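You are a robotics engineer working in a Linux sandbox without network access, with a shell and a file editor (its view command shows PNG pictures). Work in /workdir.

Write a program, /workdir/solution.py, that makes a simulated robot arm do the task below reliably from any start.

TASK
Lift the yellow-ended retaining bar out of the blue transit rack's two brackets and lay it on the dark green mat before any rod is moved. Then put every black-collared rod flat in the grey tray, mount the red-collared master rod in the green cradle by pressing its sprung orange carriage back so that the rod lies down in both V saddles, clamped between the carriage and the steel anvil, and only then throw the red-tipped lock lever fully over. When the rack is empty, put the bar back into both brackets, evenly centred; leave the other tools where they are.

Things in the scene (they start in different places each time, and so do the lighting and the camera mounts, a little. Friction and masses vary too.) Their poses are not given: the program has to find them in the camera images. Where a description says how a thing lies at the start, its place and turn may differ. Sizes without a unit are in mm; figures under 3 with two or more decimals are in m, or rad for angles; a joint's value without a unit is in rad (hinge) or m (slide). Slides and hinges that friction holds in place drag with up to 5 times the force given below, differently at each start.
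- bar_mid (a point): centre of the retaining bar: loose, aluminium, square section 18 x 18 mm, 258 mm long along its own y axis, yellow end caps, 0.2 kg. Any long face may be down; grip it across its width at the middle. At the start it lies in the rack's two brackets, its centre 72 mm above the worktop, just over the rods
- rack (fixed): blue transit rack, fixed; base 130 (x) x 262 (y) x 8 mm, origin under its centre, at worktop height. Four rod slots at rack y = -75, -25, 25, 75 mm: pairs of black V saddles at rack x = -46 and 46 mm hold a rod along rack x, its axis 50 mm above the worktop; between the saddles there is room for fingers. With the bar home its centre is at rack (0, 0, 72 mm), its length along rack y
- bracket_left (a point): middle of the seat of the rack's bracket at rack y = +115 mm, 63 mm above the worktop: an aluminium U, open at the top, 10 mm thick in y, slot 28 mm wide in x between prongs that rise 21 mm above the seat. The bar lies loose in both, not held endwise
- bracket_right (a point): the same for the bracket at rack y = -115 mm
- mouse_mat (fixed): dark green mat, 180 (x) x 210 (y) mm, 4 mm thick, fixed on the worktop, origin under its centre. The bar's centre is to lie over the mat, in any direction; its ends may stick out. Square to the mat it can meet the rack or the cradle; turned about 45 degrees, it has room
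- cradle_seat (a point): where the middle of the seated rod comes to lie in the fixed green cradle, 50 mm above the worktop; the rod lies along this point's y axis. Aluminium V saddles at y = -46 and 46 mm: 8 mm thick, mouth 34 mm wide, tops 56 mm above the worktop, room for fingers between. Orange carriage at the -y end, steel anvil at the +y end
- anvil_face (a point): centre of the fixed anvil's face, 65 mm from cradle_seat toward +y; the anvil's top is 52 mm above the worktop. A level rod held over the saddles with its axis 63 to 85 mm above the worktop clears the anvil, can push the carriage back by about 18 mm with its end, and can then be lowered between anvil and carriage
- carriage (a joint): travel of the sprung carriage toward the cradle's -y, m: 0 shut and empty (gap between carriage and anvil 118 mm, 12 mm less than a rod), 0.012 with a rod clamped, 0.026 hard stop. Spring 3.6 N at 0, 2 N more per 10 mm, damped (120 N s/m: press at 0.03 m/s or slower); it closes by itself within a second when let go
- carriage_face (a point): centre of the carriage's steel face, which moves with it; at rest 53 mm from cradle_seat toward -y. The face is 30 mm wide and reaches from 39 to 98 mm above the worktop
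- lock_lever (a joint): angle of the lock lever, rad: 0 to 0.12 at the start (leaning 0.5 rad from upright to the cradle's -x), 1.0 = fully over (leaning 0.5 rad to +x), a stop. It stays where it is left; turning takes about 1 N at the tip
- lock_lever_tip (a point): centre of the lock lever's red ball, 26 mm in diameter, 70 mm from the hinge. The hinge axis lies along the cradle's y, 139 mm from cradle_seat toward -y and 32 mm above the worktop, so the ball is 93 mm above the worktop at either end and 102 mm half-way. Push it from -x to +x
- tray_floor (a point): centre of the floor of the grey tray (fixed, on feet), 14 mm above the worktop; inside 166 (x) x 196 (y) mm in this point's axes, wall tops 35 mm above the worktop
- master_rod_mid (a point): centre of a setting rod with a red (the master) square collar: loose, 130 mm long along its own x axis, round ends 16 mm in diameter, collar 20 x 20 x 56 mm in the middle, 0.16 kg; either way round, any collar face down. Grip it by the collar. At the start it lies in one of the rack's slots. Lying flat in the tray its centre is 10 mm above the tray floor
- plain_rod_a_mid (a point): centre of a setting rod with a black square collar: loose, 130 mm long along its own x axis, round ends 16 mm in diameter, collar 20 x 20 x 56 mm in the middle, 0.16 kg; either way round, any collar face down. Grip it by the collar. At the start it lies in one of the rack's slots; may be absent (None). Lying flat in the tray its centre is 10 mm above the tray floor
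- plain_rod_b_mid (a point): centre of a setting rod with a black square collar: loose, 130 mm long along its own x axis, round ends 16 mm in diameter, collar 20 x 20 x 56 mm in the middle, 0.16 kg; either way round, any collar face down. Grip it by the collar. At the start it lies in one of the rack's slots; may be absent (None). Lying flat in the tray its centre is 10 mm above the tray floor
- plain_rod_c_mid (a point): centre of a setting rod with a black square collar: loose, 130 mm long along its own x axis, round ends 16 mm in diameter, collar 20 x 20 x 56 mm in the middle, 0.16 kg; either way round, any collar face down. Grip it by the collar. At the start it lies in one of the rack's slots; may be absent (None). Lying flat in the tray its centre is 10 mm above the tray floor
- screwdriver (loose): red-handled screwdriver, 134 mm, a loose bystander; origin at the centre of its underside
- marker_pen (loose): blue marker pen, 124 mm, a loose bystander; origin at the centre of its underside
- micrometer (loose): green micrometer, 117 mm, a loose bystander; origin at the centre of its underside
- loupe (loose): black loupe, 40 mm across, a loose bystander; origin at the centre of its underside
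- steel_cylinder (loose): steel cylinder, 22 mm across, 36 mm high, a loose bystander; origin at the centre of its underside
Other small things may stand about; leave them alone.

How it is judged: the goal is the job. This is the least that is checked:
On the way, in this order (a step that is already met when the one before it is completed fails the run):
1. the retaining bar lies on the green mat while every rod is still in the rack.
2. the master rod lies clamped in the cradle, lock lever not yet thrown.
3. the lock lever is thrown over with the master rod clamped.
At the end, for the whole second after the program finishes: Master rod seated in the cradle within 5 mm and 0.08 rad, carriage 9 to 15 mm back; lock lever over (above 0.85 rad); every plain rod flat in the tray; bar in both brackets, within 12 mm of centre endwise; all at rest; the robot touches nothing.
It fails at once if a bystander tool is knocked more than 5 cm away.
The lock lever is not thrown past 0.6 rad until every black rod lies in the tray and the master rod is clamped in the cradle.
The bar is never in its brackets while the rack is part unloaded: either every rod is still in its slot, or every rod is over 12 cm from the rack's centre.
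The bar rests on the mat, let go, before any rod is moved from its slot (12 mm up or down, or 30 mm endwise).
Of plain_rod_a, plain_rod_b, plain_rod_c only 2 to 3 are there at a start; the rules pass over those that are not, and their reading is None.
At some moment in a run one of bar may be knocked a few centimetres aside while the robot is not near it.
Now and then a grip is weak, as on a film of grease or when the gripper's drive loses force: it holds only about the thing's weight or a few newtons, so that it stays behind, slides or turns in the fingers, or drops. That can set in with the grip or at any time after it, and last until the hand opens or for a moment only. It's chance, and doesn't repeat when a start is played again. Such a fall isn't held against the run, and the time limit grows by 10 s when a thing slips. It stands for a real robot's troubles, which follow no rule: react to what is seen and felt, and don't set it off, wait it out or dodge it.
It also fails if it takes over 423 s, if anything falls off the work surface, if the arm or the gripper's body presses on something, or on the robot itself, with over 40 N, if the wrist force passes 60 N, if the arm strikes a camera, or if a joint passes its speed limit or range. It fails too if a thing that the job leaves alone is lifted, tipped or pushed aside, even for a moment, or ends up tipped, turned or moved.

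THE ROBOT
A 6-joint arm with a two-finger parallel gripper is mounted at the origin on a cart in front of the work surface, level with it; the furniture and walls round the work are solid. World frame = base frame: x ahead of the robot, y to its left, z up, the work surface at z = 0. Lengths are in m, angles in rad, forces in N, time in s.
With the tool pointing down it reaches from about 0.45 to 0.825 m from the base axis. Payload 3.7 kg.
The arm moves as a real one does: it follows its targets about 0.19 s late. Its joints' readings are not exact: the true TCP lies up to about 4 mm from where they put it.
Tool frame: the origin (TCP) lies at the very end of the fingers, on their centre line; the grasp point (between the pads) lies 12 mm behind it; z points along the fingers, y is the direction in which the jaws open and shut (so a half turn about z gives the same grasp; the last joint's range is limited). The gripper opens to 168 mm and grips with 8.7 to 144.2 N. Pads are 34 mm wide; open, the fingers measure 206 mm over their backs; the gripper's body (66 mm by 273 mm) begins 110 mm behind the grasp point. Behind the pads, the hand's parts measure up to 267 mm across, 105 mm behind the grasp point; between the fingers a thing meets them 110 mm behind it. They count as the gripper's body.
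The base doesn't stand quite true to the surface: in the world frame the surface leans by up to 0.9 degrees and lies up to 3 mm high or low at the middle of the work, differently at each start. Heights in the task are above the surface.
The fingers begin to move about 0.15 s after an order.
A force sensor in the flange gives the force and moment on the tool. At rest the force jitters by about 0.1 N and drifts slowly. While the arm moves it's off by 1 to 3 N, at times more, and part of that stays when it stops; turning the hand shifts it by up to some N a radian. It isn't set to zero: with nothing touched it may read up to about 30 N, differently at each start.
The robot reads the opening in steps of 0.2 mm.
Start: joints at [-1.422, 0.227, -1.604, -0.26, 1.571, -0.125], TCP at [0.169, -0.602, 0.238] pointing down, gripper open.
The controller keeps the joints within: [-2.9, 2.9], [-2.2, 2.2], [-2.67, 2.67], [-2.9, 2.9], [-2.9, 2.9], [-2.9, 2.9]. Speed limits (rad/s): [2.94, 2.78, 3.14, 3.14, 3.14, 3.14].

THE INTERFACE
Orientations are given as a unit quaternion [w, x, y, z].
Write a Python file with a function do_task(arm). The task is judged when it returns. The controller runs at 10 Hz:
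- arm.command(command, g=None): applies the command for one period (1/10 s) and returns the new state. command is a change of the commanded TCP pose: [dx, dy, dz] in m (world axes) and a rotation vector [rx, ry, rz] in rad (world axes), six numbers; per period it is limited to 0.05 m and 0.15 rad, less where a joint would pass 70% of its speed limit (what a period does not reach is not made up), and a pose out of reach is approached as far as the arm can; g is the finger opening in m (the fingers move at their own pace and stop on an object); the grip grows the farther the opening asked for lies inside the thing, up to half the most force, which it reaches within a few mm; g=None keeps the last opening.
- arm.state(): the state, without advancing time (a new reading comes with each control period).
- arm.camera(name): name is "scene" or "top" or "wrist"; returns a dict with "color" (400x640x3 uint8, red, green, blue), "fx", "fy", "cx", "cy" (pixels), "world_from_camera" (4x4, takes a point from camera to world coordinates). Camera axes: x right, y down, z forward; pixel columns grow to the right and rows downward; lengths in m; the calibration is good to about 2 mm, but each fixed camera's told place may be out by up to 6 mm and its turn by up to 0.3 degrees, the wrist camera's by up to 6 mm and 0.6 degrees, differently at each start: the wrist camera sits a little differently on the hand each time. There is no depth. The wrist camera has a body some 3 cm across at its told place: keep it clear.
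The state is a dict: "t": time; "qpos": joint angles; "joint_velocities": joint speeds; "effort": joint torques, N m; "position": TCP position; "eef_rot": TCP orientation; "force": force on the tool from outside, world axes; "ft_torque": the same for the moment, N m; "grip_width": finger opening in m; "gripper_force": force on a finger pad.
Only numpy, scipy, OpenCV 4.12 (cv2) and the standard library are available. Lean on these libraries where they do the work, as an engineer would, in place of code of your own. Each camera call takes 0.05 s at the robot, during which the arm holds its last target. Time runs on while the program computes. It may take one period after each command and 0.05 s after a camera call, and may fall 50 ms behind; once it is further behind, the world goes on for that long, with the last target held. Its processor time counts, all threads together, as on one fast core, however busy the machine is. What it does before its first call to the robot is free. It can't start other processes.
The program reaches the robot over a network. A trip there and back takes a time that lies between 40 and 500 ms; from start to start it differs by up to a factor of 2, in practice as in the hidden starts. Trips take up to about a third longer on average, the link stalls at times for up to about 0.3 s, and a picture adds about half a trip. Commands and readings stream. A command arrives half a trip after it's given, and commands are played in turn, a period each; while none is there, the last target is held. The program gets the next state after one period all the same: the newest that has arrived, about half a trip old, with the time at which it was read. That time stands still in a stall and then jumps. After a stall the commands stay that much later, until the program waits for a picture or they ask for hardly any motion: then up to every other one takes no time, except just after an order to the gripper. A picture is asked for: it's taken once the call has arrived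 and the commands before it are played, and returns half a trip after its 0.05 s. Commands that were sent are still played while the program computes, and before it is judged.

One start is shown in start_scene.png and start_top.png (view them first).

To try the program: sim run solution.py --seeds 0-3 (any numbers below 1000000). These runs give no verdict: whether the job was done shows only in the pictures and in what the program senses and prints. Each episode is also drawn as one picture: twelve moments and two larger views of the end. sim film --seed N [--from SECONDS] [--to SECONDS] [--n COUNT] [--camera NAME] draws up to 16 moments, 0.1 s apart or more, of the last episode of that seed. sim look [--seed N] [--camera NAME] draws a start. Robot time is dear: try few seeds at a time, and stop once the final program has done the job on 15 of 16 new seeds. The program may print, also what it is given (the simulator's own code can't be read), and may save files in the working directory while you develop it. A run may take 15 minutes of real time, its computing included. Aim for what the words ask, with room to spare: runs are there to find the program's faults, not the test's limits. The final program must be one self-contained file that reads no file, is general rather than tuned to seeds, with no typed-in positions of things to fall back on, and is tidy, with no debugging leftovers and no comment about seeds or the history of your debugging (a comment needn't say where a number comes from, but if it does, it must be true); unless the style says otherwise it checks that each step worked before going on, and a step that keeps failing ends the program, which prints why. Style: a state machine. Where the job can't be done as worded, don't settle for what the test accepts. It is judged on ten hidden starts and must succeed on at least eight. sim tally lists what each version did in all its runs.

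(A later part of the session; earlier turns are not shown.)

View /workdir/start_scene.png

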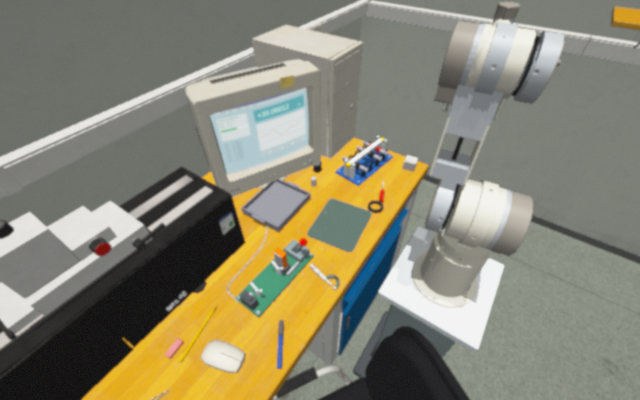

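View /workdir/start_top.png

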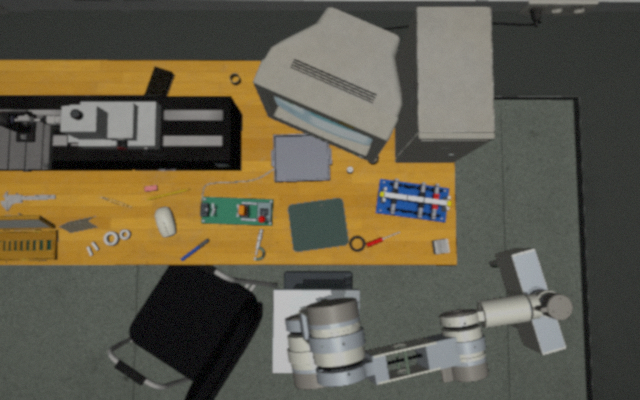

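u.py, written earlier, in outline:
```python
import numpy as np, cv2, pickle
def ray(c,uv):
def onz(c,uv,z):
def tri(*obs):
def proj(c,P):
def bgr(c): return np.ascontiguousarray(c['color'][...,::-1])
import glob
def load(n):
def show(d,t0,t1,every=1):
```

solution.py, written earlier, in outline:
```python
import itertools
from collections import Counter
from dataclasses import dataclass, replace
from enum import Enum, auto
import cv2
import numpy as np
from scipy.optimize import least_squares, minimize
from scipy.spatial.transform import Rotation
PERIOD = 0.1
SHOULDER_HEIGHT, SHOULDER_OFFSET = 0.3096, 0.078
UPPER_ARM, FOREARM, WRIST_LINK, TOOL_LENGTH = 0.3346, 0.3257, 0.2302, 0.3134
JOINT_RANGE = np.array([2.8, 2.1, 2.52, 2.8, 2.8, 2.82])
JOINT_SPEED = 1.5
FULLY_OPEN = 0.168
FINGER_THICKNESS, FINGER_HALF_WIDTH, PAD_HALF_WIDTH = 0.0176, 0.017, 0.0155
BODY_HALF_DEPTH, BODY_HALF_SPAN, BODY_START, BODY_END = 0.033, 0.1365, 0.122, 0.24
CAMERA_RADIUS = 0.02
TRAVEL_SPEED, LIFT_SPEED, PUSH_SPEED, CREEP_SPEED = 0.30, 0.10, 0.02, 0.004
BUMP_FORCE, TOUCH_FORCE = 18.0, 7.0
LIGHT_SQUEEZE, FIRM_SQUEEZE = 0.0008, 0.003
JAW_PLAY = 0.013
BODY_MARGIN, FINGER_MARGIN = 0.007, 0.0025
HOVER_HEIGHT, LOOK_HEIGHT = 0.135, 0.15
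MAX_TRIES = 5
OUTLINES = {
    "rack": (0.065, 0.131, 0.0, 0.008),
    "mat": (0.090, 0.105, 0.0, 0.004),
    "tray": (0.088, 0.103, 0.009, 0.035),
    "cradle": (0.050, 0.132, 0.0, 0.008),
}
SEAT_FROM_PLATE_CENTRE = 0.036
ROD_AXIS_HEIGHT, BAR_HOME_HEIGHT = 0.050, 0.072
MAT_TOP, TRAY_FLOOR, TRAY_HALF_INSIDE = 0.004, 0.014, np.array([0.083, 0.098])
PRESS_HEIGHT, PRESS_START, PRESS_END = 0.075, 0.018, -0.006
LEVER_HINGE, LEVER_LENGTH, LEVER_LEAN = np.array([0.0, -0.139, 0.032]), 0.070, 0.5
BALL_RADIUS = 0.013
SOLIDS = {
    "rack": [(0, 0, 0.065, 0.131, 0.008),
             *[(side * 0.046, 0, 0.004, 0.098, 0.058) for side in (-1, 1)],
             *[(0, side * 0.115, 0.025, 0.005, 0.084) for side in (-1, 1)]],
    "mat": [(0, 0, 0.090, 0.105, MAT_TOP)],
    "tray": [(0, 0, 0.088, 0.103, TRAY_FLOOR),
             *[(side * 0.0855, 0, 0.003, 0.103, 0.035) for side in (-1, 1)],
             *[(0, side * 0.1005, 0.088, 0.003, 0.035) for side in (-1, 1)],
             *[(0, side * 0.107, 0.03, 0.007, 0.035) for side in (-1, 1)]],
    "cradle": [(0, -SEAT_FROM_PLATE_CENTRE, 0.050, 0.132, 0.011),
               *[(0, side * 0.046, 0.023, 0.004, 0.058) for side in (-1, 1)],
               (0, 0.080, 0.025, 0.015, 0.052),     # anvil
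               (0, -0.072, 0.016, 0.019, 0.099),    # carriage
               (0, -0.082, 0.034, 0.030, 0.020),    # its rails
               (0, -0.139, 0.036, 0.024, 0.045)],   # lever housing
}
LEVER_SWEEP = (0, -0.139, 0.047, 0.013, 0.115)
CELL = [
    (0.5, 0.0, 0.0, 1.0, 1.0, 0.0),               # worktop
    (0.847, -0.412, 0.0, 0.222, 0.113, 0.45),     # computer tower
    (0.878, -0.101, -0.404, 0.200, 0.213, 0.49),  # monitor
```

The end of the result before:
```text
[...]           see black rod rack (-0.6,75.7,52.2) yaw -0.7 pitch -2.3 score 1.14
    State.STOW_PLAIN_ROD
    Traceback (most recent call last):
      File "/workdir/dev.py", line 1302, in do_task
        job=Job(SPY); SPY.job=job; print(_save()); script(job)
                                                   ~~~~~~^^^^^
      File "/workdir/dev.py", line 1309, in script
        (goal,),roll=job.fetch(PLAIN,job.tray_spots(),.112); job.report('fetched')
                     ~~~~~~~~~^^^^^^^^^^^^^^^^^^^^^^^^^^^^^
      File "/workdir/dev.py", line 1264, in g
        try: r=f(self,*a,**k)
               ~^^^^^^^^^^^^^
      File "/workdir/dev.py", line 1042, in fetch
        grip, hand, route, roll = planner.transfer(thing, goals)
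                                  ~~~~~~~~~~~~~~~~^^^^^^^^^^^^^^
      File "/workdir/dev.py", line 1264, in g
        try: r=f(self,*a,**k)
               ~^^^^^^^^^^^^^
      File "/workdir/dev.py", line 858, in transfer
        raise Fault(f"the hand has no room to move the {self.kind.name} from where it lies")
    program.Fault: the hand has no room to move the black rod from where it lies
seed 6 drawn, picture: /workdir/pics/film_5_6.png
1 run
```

```bash
cd /workdir; cat >> u.py <<'E'
def mock(n):
    """Job rebuilt offline from a saved run"""
    import solution as S
    d=load(n)
    class A:
        def state(s): return d['log'][0]
        def camera(s,k): return d['shots'][0 if k=='top' else 1]
    j=S.Job(A());C=j.calibration;C.told_mount=d['mount'];C.set(d['values'])
    j.rack,j.mat,j.tray,pl=(C.fixtures[k] for k in S.OUTLINES);j.cradle=pl@S.shift(y=.036)
    j.robot.obstacles=np.array(S.CELL+[b for k in S.SOLIDS for b in S.placed_boxes(getattr(j,k),S.SOLIDS[k])]+S.placed_boxes(j.cradle,[S.LEVER_SWEEP]))
    def pic(i):
        p=S.Picture(d['shots'][i]);p.joints=S.joints_for(p.pose@np.linalg.inv(C.told_mount));C.place(p);return p
    j.robot.sent=S.tool_pose(d['log'][-1]['qpos'])
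    return d,j,pic
E
cat > t.py <<'E'
from u import *
from solution import *
d,j,pic=mock('68b4e');show(d,45,52);sheet(d,range(9,d['n']),2,1.4)
m=Matcher(PLAIN,[pic(11),pic(12)])
f=m.is_there
def it(T):
    s=m.strips(T);print((np.linalg.inv(j.rack)@T)[:3,[3,0]].T.ravel(),m.score(T),(s*m.weights).sum(axis=(1,2)).ravel(),f(T));return f(T)
m.is_there=it;r=m.find(j.rack[:3,3])
j.step=State.CHECK_PLAIN_RODS
th=j.at_rest(PLAIN,r[0]);P=GripPlanner(j.robot,PLAIN,j.loose_boxes(PLAIN,th),.112);G=j.tray_spots();print(len(G),[np.round(g[1][0][:2,3],3) for g in G])
for p in P.PITCHES: print(round(np.degrees(p)),[P.stance(Grip(PLAIN,p),[s],P.DEPTHS) for s in(th,th@END_FOR_END)],[(round(x[0],2),x[2:]) for x in P.placings(Grip(PLAIN,p),G,P.DEPTHS)])
E
OMP_NUM_THREADS=1 python3 t.py
```

View /workdir/m.png

```text
45.08 /lay_bar_on_mat/lower/feel [422.2  -6.4  14.1] [-0.2  0.  -0.9] [-11.4   7.6  14. ] g 19.4 w 19.8 f 20.3
45.20 /lay_bar_on_mat/lower/feel [422.8  -6.5  14. ] [-0.5  0.1  0.1] [-11.2   7.9  13.9] g 19.4 w 19.8 f 20.3
45.28 /lay_bar_on_mat/lower/feel [423.   -6.6  14. ] [-0.8  0.1  0.1] [-11.5   8.2  13.9] g 19.4 w 19.8 f 20.4
45.37 /lay_bar_on_mat/lower/feel [423.1  -6.6  14. ] [-0.8  0.1  0.1] [-11.4   7.7  14. ] g 19.4 w 19.8 f 20.4
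45.50 /lay_bar_on_mat/lower/feel [423.1  -6.6  14. ] [-0.9  0.1  0.1] [-8.9  6.4 11. ] g 19.4 w 19.8 f 20.4
45.59 /lay_bar_on_mat/lower/feel [423.1  -6.5  14. ] [-0.9  0.   0. ] [-8.7  6.4  9.2] g 19.4 w 19.8 f 20.2
45.70 /lay_bar_on_mat/lower/feel [423.   -6.3  14.1] [-0.7 -0.1  0. ] [-8.9  6.4  8. ] g 19.4 w 19.8 f 20.1
45.80 /lay_bar_on_mat/lower/feel [422.8  -6.3  14.1] [-0.6 -0.2 -0. ] [-8.8  6.3  7.7] g 19.4 w 19.8 f 20.1
45.89 ay_bar_on_mat/let_go/set_fingers [422.8  -6.2  14.1] [-0.5 -0.2 -0. ] [-8.5  6.4  7.8] g 31.0 w 19.8 f 20.2
45.99 ay_bar_on_mat/let_go/set_fingers [422.8  -6.2  14.1] [-0.5 -0.2 -0. ] [-8.5  6.4  8.1] g 31.0 w 19.8 f 20.1
46.10 ay_bar_on_mat/let_go/set_fingers [422.7  -6.2  14.1] [-0.5 -0.2 -0. ] [-8.6  6.3  7.7] g 31.0 w 19.8 f 20.1
46.17 ay_bar_on_mat/let_go/set_fingers [422.7  -6.2  14.1] [-0.5 -0.2 -0. ] [-8.8  6.3  7.8] g 31.0 w 19.8 f 20.1
46.29 ay_bar_on_mat/let_go/set_fingers [422.7  -6.2  14.1] [-0.5 -0.2 -0. ] [-9.9  7.   1.7] g 31.0 w 22.5 f 0.0
46.33 ay_bar_on_mat/let_go/set_fingers [422.5  -6.2  13.9] [-0.3 -0.3  0.1] [-9.6  6.3  2. ] g 31.0 w 27.0 f 0.0
46.48 ay_bar_on_mat/let_go/set_fingers [422.3  -6.1  13.8] [-0.  -0.3  0.3] [-9.5  6.5  2.4] g 31.0 w 30.8 f 0.0
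46.58 /lay_bar_on_mat/let_go [422.   -6.1  13.6] [ 0.2 -0.3  0.4] [-9.5  6.7  2.3] g 31.0 w 31.0 f 0.0
46.69 /lay_bar_on_mat/let_go [422.1  -6.3  13.8] [ 0.2 -0.2  0.3] [-9.8  6.8  2.1] g 31.0 w 31.0 f 0.0
46.77 /lay_bar_on_mat/let_go/line [422.1  -6.3  13.9] [ 0.2 -0.1  0.2] [-9.6  6.6  2. ] g 31.0 w 31.0 f 0.0
46.89 /lay_bar_on_mat/let_go/line [422.1  -6.3  13.9] [ 0.2 -0.1  1.1] [-9.6  6.4  2.2] g 31.0 w 31.0 f 0.0
47.00 /lay_bar_on_mat/let_go/line [422.1  -6.4  13.9] [ 0.2 -0.1  3.9] [-9.8  6.4  2.1] g 31.0 w 31.0 f 0.0
47.10 /lay_bar_on_mat/let_go/line [422.   -6.4  13.9] [ 0.2 -0.1  8.2] [-9.7  6.6  2.1] g 31.0 w 31.0 f 0.0
47.20 /lay_bar_on_mat/let_go/line [422.   -6.4  13.9] [ 0.3 -0.1 14. ] [-9.9  6.3  1.5] g 31.0 w 31.0 f 0.0
47.23 /lay_bar_on_mat/let_go/line [421.7  -6.3  14.2] [ 0.6 -0.1 20.6] [-9.6  6.2  1.7] g 31.0 w 31.0 f 0.0
47.40 /lay_bar_on_mat/let_go/line [421.6  -6.3  14.5] [ 0.6 -0.1 28.1] [-9.3  7.1  2. ] g 31.0 w 31.0 f 0.0
47.49 /lay_bar_on_mat/let_go/line [421.7  -6.3  18.7] [ 0.5 -0.1 32.5] [-9.7  7.   1. ] g 31.0 w 31.0 f 0.0
47.59 /lay_bar_on_mat/let_go/line [422.   -6.4  22.9] [ 0.3 -0.1 37.4] [-9.2  6.3  1.7] g 31.0 w 31.0 f 0.0
47.66 /lay_bar_on_mat/let_go/line [422.3  -6.4  28.8] [-0.  -0.  40.9] [-9.7  5.9  1.1] g 31.0 w 31.0 f 0.0
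47.77 /lay_bar_on_mat/let_go/line [422.4  -6.4  33.3] [-0.2 -0.  46. ] [-9.3  6.4  1.4] g 31.0 w 31.0 f 0.0
47.89 /lay_bar_on_mat/let_go/line [422.6  -6.4  41.5] [-0.3 -0.  47.2] [-9.1  5.9  2.1] g 31.0 w 31.0 f 0.0
47.93 /lay_bar_on_mat/let_go/line [422.7  -6.4  52. ] [-0.5 -0.  45.8] [-9.3  6.2  1.9] g 31.0 w 31.0 f 0.0
47.93 /lay_bar_on_mat/let_go/line [422.7  -6.4  55.7] [-0.5 -0.  50.7] [-9.3  6.2  1.9] g 31.0 w 31.0 f 0.0
48.20 /lay_bar_on_mat/let_go/line [422.7  -6.4  55.7] [-0.5 -0.  58.5] [-9.2  7.   2.4] g 31.0 w 31.0 f 0.0
48.27 /lay_bar_on_mat/let_go/line [423.   -6.4  80.7] [-0.7 -0.  40.5] [-10.3   6.1   2.5] g 31.0 w 31.0 f 0.0
48.40 /lay_bar_on_mat/let_go/line [423.1  -6.4  87.8] [-0.9 -0.  39.2] [-8.7  6.7  3. ] g 31.0 w 31.0 f 0.0
48.50 /lay_bar_on_mat/let_go/line [423.5  -6.5  96.5] [-1.2  0.  34.7] [-10.4   7.2   1.3] g 31.0 w 31.0 f 0.0
48.60 /lay_bar_on_mat/let_go/line [422.1  -6.2 101.2] [ 0.1 -0.2 32.9] [-9.6  7.5  1.7] g 31.0 w 31.0 f 0.0
48.70 /travel [422.   -6.2 108. ] [ 0.3 -0.2 27. ] [-10.    7.1   2. ] g 168.0 w 31.0 f 0.0
48.77 /travel [422.3  -6.2 115.5] [-0.4 -0.6 19.9] [-9.7  6.3  2.2] g 168.0 w 31.0 f 0.0
48.90 /travel [422.5  -6.3 120.6] [-1.3 -1.8 16.1] [-8.6  5.9  1.6] g 168.0 w 31.0 f 0.0
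49.00 /travel [422.5  -6.3 127.4] [-2.7 -3.6 11.3] [-9.4  7.3  1.3] g 168.0 w 31.0 f 0.0
49.09 /travel [422.5  -6.2 131.1] [-4.3 -6.1 10.2] [-9.4  7.4  1.4] g 168.0 w 31.0 f 0.0
49.17 /travel [422.3  -6.2 133.1] [-6.3 -9.  11.3] [-9.6  6.3  2.3] g 168.0 w 32.8 f 0.0
49.30 /travel [422.   -6.5 134. ] [ -8.3 -12.1  14. ] [-9.   6.8  1.6] g 168.0 w 49.1 f 0.0
49.40 /travel [421.8  -7.7 135.9] [-10.7 -14.5  16. ] [-9.6  7.3  1.3] g 168.0 w 64.6 f 0.0
49.51 /travel [421.1  -9.3 137.8] [-12.6 -16.8  18.2] [-10.4   7.6   2.2] g 168.0 w 81.5 f 0.0
49.60 /travel [419.5 -11.4 140.1] [-13.8 -18.7  20.2] [-10.8   7.    1.6] g 168.0 w 95.6 f 0.0
49.64 /travel [417.9 -13.7 142.6] [-15.  -20.4  22. ] [-11.2   8.1   1.5] g 168.0 w 102.2 f 0.0
49.77 /travel [417.1 -14.9 143.9] [-17.  -23.2  25. ] [-12.5   8.1   2. ] g 168.0 w 121.6 f 0.0
49.89 /travel [414.3 -18.9 148.3] [-17.  -23.1  24.8] [-12.1   8.6   0.8] g 168.0 w 141.2 f 0.0
49.98 /travel [411.2 -23.5 153.2] [-16.4 -22.2  23.8] [-12.3   8.8   1.5] g 168.0 w 155.6 f 0.0
50.08 /travel [408.7 -27.  157. ] [-16.3 -22.   23.6] [-12.8   9.8   1.6] g 168.0 w 165.9 f 0.0
50.16 /travel [406.2 -30.6 161. ] [-15.8 -21.3  22.8] [-12.9  10.6   1.5] g 168.0 w 167.6 f 0.0
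50.30 /travel [403.9 -34.  164.6] [-15.2 -20.4  21.7] [-12.6  11.1   1.6] g 168.0 w 168.0 f 0.0
50.40 /travel [400.  -39.6 170.6] [-12.6 -16.6  17.7] [-13.7  12.5   1.9] g 168.0 w 168.0 f 0.0
50.50 /travel [397.3 -43.4 174.7] [-10.8 -14.   14.9] [-13.   13.2   1.6] g 168.0 w 168.0 f 0.0
50.58 /set_fingers [394.9 -47.  178.5] [ -8.6 -10.8  11.5] [-13.2  12.8   1.6] g 168.0 w 168.0 f 0.0
50.67 /picture/settle [393.  -49.7 181.5] [-6.7 -8.1  8.5] [-13.5  13.2   1.7] g 168.0 w 168.0 f 0.0
50.80 /picture/settle [391.2 -52.4 184.3] [-4.9 -5.4  5.7] [-12.4  14.5   1.4] g 168.0 w 168.0 f 0.0
50.88 /picture/settle [389.1 -55.3 187.5] [-2.9 -2.5  2.5] [-12.7  13.7   1. ] g 168.0 w 168.0 f 0.0
50.99 /picture/settle [388.2 -56.6 188.9] [-2.  -1.1  1.1] [-13.3  14.9   1.2] g 168.0 w 168.0 f 0.0
51.09 /picture/settle [387.3 -57.9 190.3] [-1.1  0.2 -0.3] [-12.4  15.3   1.8] g 168.0 w 168.0 f 0.0
51.19 /picture/settle [386.9 -58.1 190.5] [-0.6  0.3 -0.5] [-12.   15.3   0.6] g 168.0 w 168.0 f 0.0
51.30 /picture/settle [386.5 -57.9 190.1] [-0.2  0.1 -0.1] [-12.9  15.1   0.9] g 168.0 w 168.0 f 0.0
51.39 /picture/settle [386.3 -57.7 189.9] [-0.1 -0.   0.1] [-12.5  15.4   1.1] g 168.0 w 168.0 f 0.0
51.92 /travel [386.3 -57.7 189.9] [-0.  -0.1  0.1] [-12.5  15.3   1.2] g 168.0 w 168.0 f 0.0
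[0.1318 0.0668 0.011  0.9963 0.0858 0.    ] 0.0 [0. 0. 0. 0.] False
[0.0301 0.0586 0.011  0.9963 0.0858 0.    ] 0.0 [0. 0. 0. 0.] False
[-0.0589 -0.0811  0.011   0.9069  0.4214  0.    ] 0.0 [0. 0. 0. 0.] False
[ 0.0348 -0.0343  0.011   0.9879  0.1551  0.    ] 0.0 [0. 0. 0. 0.] False
[-0.0795 -0.0912  0.011   0.9341  0.3571  0.    ] 0.0 [0. 0. 0. 0.] False
[ 0.127  -0.0746  0.011   0.9963  0.0858  0.    ] 0.0 [0. 0. 0. 0.] False
Traceback (most recent call last):
  File "/workdir/t.py", line 10, in <module>
    th=j.at_rest(PLAIN,r[0]);P=GripPlanner(j.robot,PLAIN,j.loose_boxes(PLAIN,th),.112);G=j.tray_spots();print(len(G),[np.round(g[1][0][:2,3],3) for g in G])
                       ~^^^
IndexError: list index out of range
```

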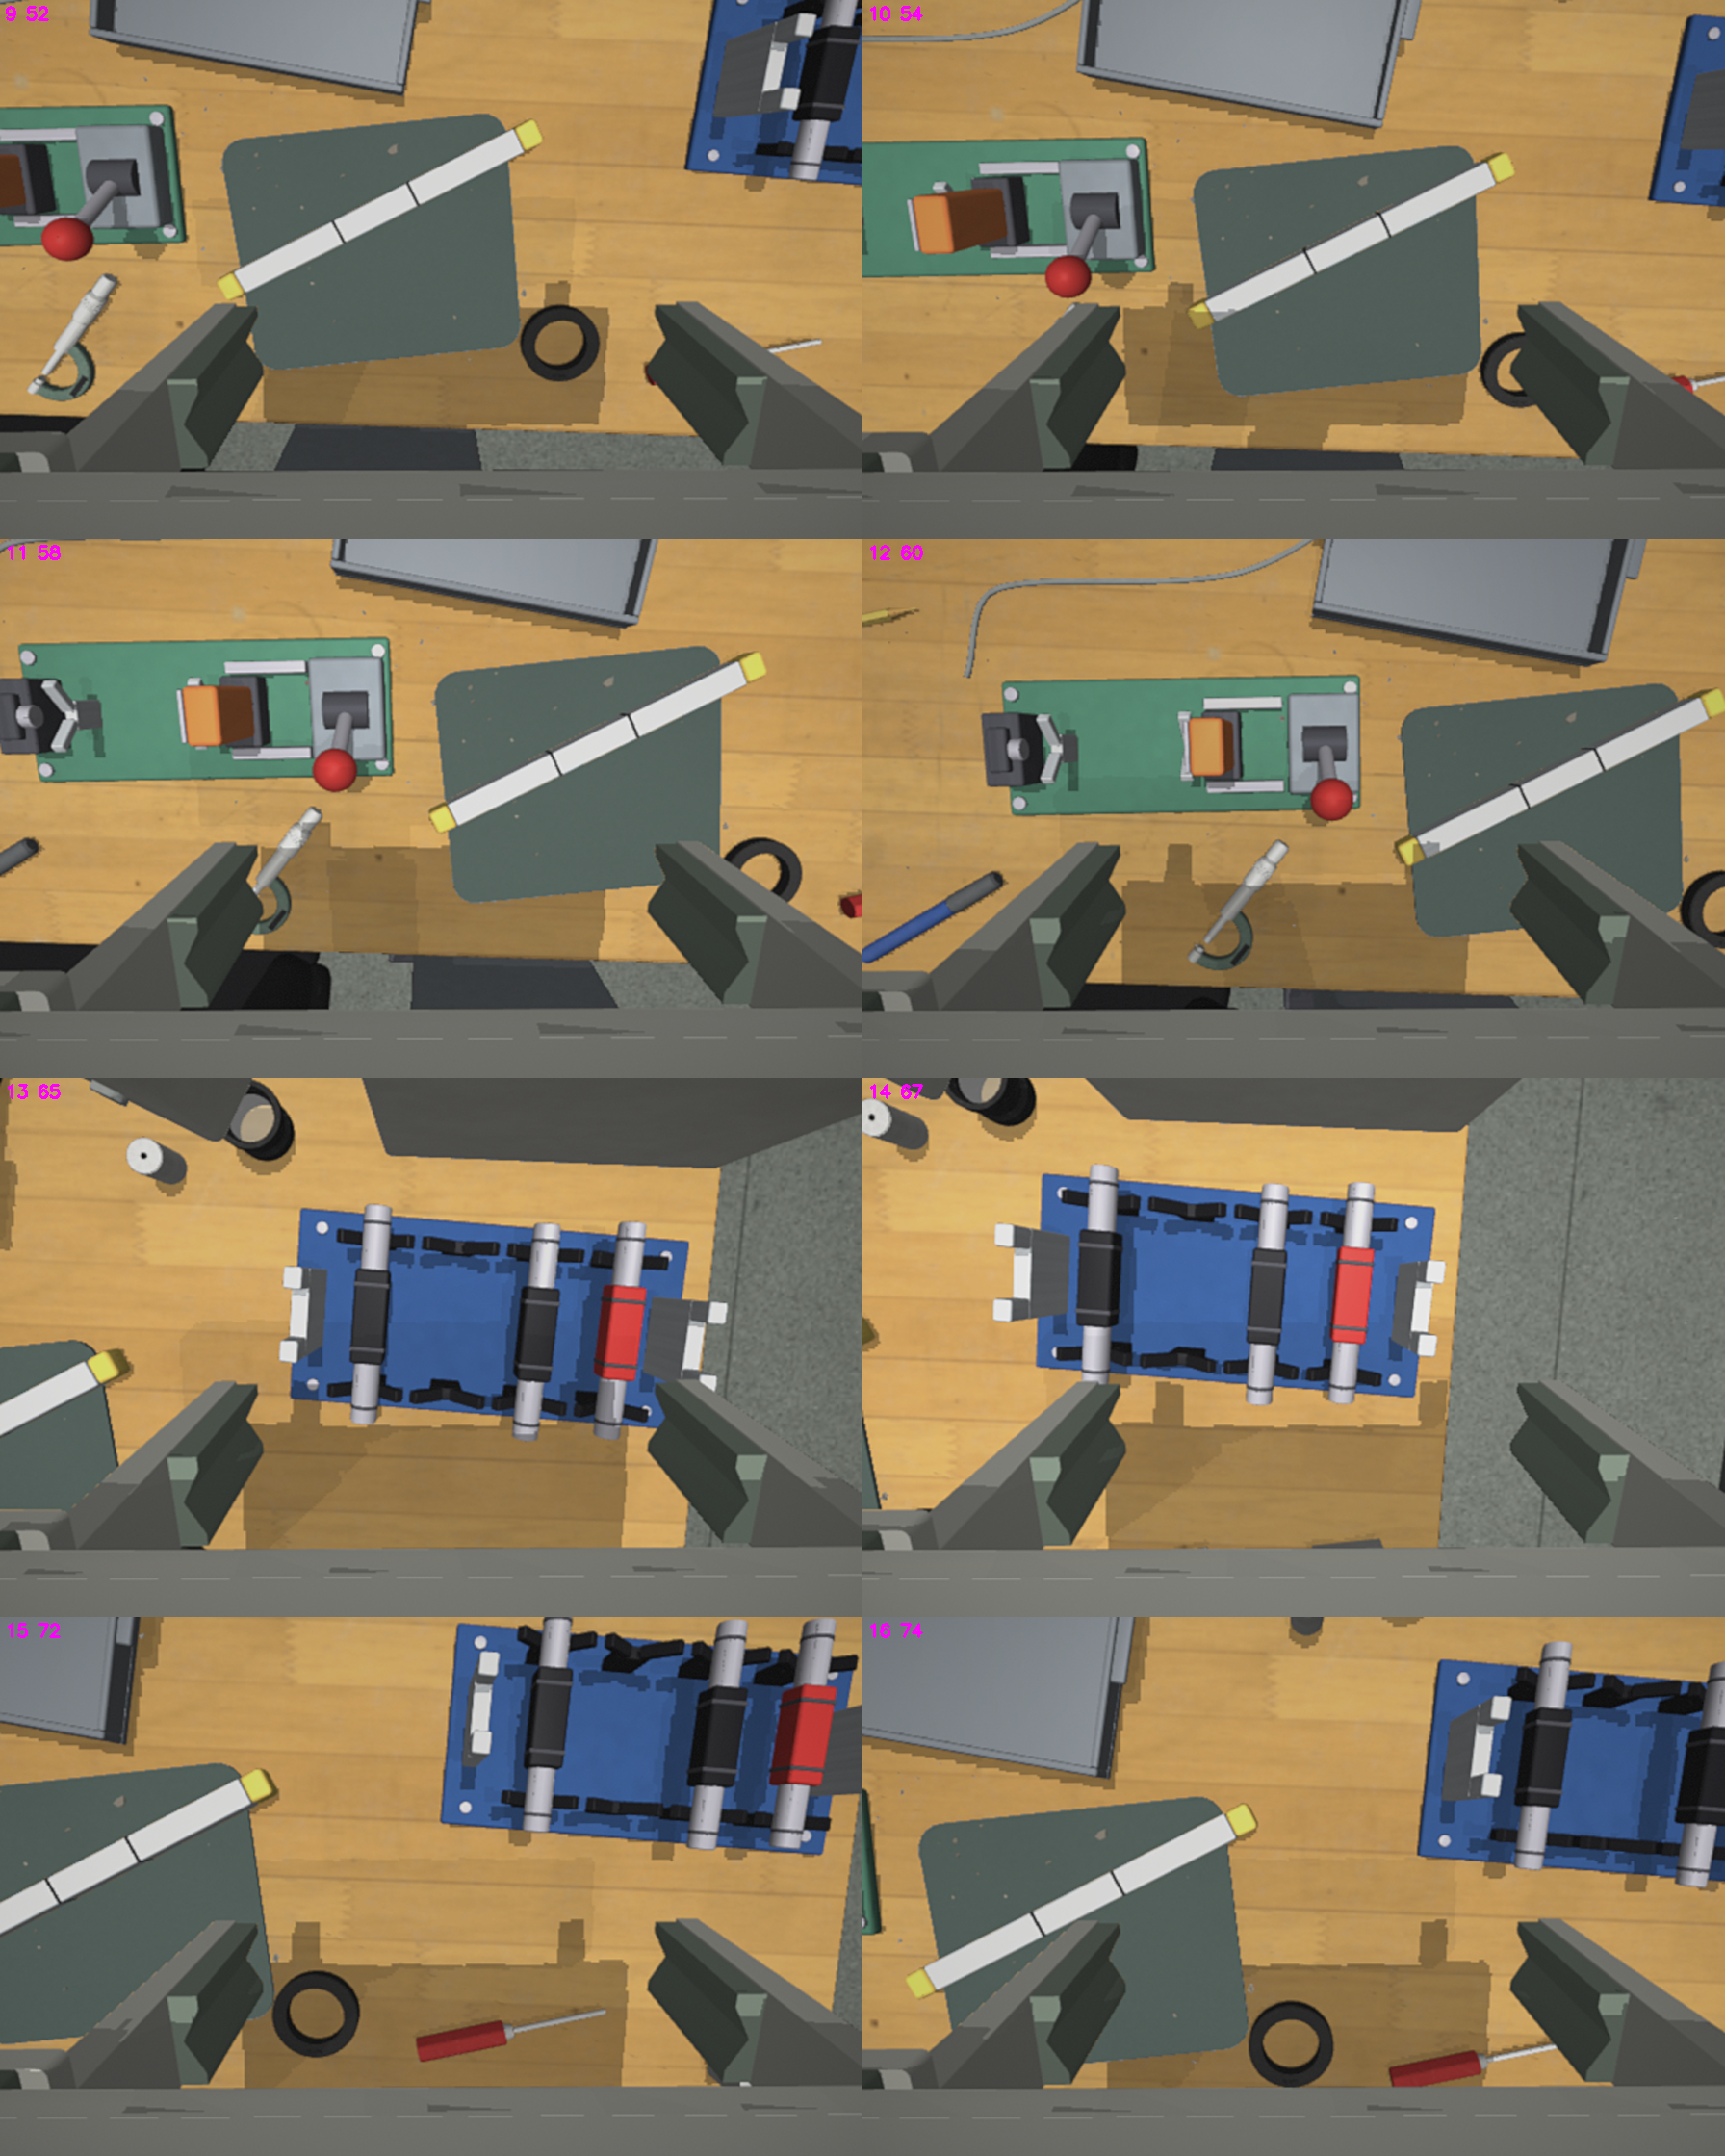

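```bash
cd /workdir; cat > t.py <<'E'
from u import *
from solution import *
d,j,pic=mock('68b4e')
k=1725/1792*1.4
def px(i,x,y):
    c=(i-9)%2;r=(i-9)//2;return d['shots'][i]['color'][int(y/k-400*r),int(x/k-640*c)]
for n,a in dict(cap=(9,230,287),cap2=(9,528,133),capsh=(10,1200,315),cap3=(10,1500,167),wood=(10,1600,250),woodsh=(10,1150,390),mat=(10,1400,320),bar=(10,1350,240),col=(13,371,1315),col2=(13,537,1335),col3=(14,1268,1295),red=(14,1352,1295),st=(14,1274,1225),blue=(14,1180,1290),br=(14,1050,1275),tray=(10,1250,40),col5=(15,550,1715),orange=(12,1205,745)).items():print(n,px(*a))
for ii,K,p in(((13,14),PLAIN,j.rack),((9,10),BAR,j.mat)):
  m=Matcher(K,[pic(i) for i in ii])
  f=m.is_there
  def it(T):
    s=m.strips(T);print((np.linalg.inv(p)@T)[:3,[3,0]].T.ravel(),m.score(T),(s*m.weights).sum(axis=(1,2)).ravel(),f(T));return f(T)
  m.is_there=it;r=m.find(p[:3,3])
j.step=State.CHECK_PLAIN_RODS
th=j.rack_slots()[0];P=GripPlanner(j.robot,PLAIN,j.loose_boxes(PLAIN,th),.112);G=j.tray_spots();print(len(G),[np.round(g[1][0][:2,3],3) for g in G])
for p in P.PITCHES: print(round(np.degrees(p)),[P.stance(Grip(PLAIN,p),[s],P.DEPTHS) for s in(th,th@END_FOR_END)],[(round(x[0],2),x[2:]) for x in P.placings(Grip(PLAIN,p),G,P.DEPTHS)])
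E
OMP_NUM_THREADS=1 python3 t.py
```

```text
cap [212 209  99]
cap2 [212 213 106]
capsh [163 141  69]
cap3 [207 207  99]
wood [184 145  87]
woodsh [133 105  67]
mat [81 94 89]
bar [211 211 210]
col [58 59 61]
col2 [53 51 54]
col3 [64 63 67]
red [226  85  81]
st [225 224 229]
blue [ 66 103 166]
br [81 82 83]
tray [145 151 156]
col5 [53 53 56]
orange [201 151  84]
[ 0.0002  0.0755  0.0504  0.9997 -0.0049  0.0249] 0.9641899306669635 [0.4744 0.4624 0.575  0.4166] False
[-0.0019 -0.0248  0.051   0.9995  0.0021  0.031 ] 0.901516526717423 [0.6329 0.4694 0.2497 0.451 ] False
[-0.0501  0.0271  0.0159  0.0511 -0.9987  0.0028] 0.5946739131341523 [0.4642 0.1373 0.4616 0.1263] False
[ 0.0487  0.0268  0.0174  0.141  -0.99    0.0003] 0.5118004428393812 [0.3593 0.1431 0.3856 0.1356] False
[ 0.1118  0.1483  0.0054  0.3021 -0.7518  0.5861] 0.6774010942364415 [ 0.5565 -0.0101  0.8129 -0.0045] False
[ 0.0029 -0.0754  0.0491  1.     -0.0011  0.0015] 0.47819412015345586 [0.0076 0.4685 0.     0.4802] False
[ 0.0275 -0.0052  0.0129  0.3553 -0.9347  0.006 ] 1.1106976271799511 [0.9119 0.3808 0.57   0.3587] False
[ 0.0772  0.0025  0.0142 -0.0476 -0.9983 -0.0332] 0.49569113514429197 [0.4468 0.0532 0.4395 0.0518] False
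24 [array([0.605, 0.124]), array([0.605, 0.12 ]), array([0.604, 0.116]), array([0.621, 0.121]), array([0.603, 0.112]), array([0.62 , 0.117]), array([0.603, 0.108]), array([0.62 , 0.113]), array([0.602, 0.104]), array([0.619, 0.11 ]), array([0.602, 0.1  ]), array([0.619, 0.106]), array([0.601, 0.096]), array([0.618, 0.102]), array([0.601, 0.092]), array([0.618, 0.098]), array([0.6  , 0.088]), array([0.617, 0.094]), array([0.599, 0.084]), array([0.616, 0.09 ]), array([0.599, 0.08 ]), array([0.616, 0.086]), array([0.598, 0.076]), array([0.615, 0.082])]
0 [None, None] [(np.float64(1.66), (np.float64(0.03490658503988659), np.float64(0.006000000000000004))), (np.float64(1.61), (np.float64(0.0), np.float64(0.007000000000000003)))]
-6 [None, None] [(np.float64(1.66), (np.float64(0.03490658503988659), np.float64(0.004000000000000005))), (np.float64(1.61), (np.float64(0.0), np.float64(0.0050000000000000044)))]
6 [None, None] []
-10 [None, None] [(np.float64(1.66), (np.float64(0.03490658503988659), np.float64(0.003000000000000006))), (np.float64(1.61), (np.float64(0.0), np.float64(0.004000000000000005)))]
10 [None, None] []
-14 [None, None] [(np.float64(1.66), (np.float64(0.03490658503988659), np.float64(0.002000000000000007))), (np.float64(1.61), (np.float64(0.0), np.float64(0.003000000000000006)))]
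14 [None, None] []
-18 [None, None] [(np.float64(1.66), (np.float64(0.03490658503988659), np.float64(0.0010000000000000078))), (np.float64(1.61), (np.float64(0.0), np.float64(0.002000000000000007)))]
18 [None, None] []
-24 [None, None] [(np.float64(1.66), (np.float64(0.03490658503988659), np.float64(-0.0009999999999999905))), (np.float64(1.61), (np.float64(0.0), np.float64(8.673617379884035e-18)))]
24 [None, None] []
```

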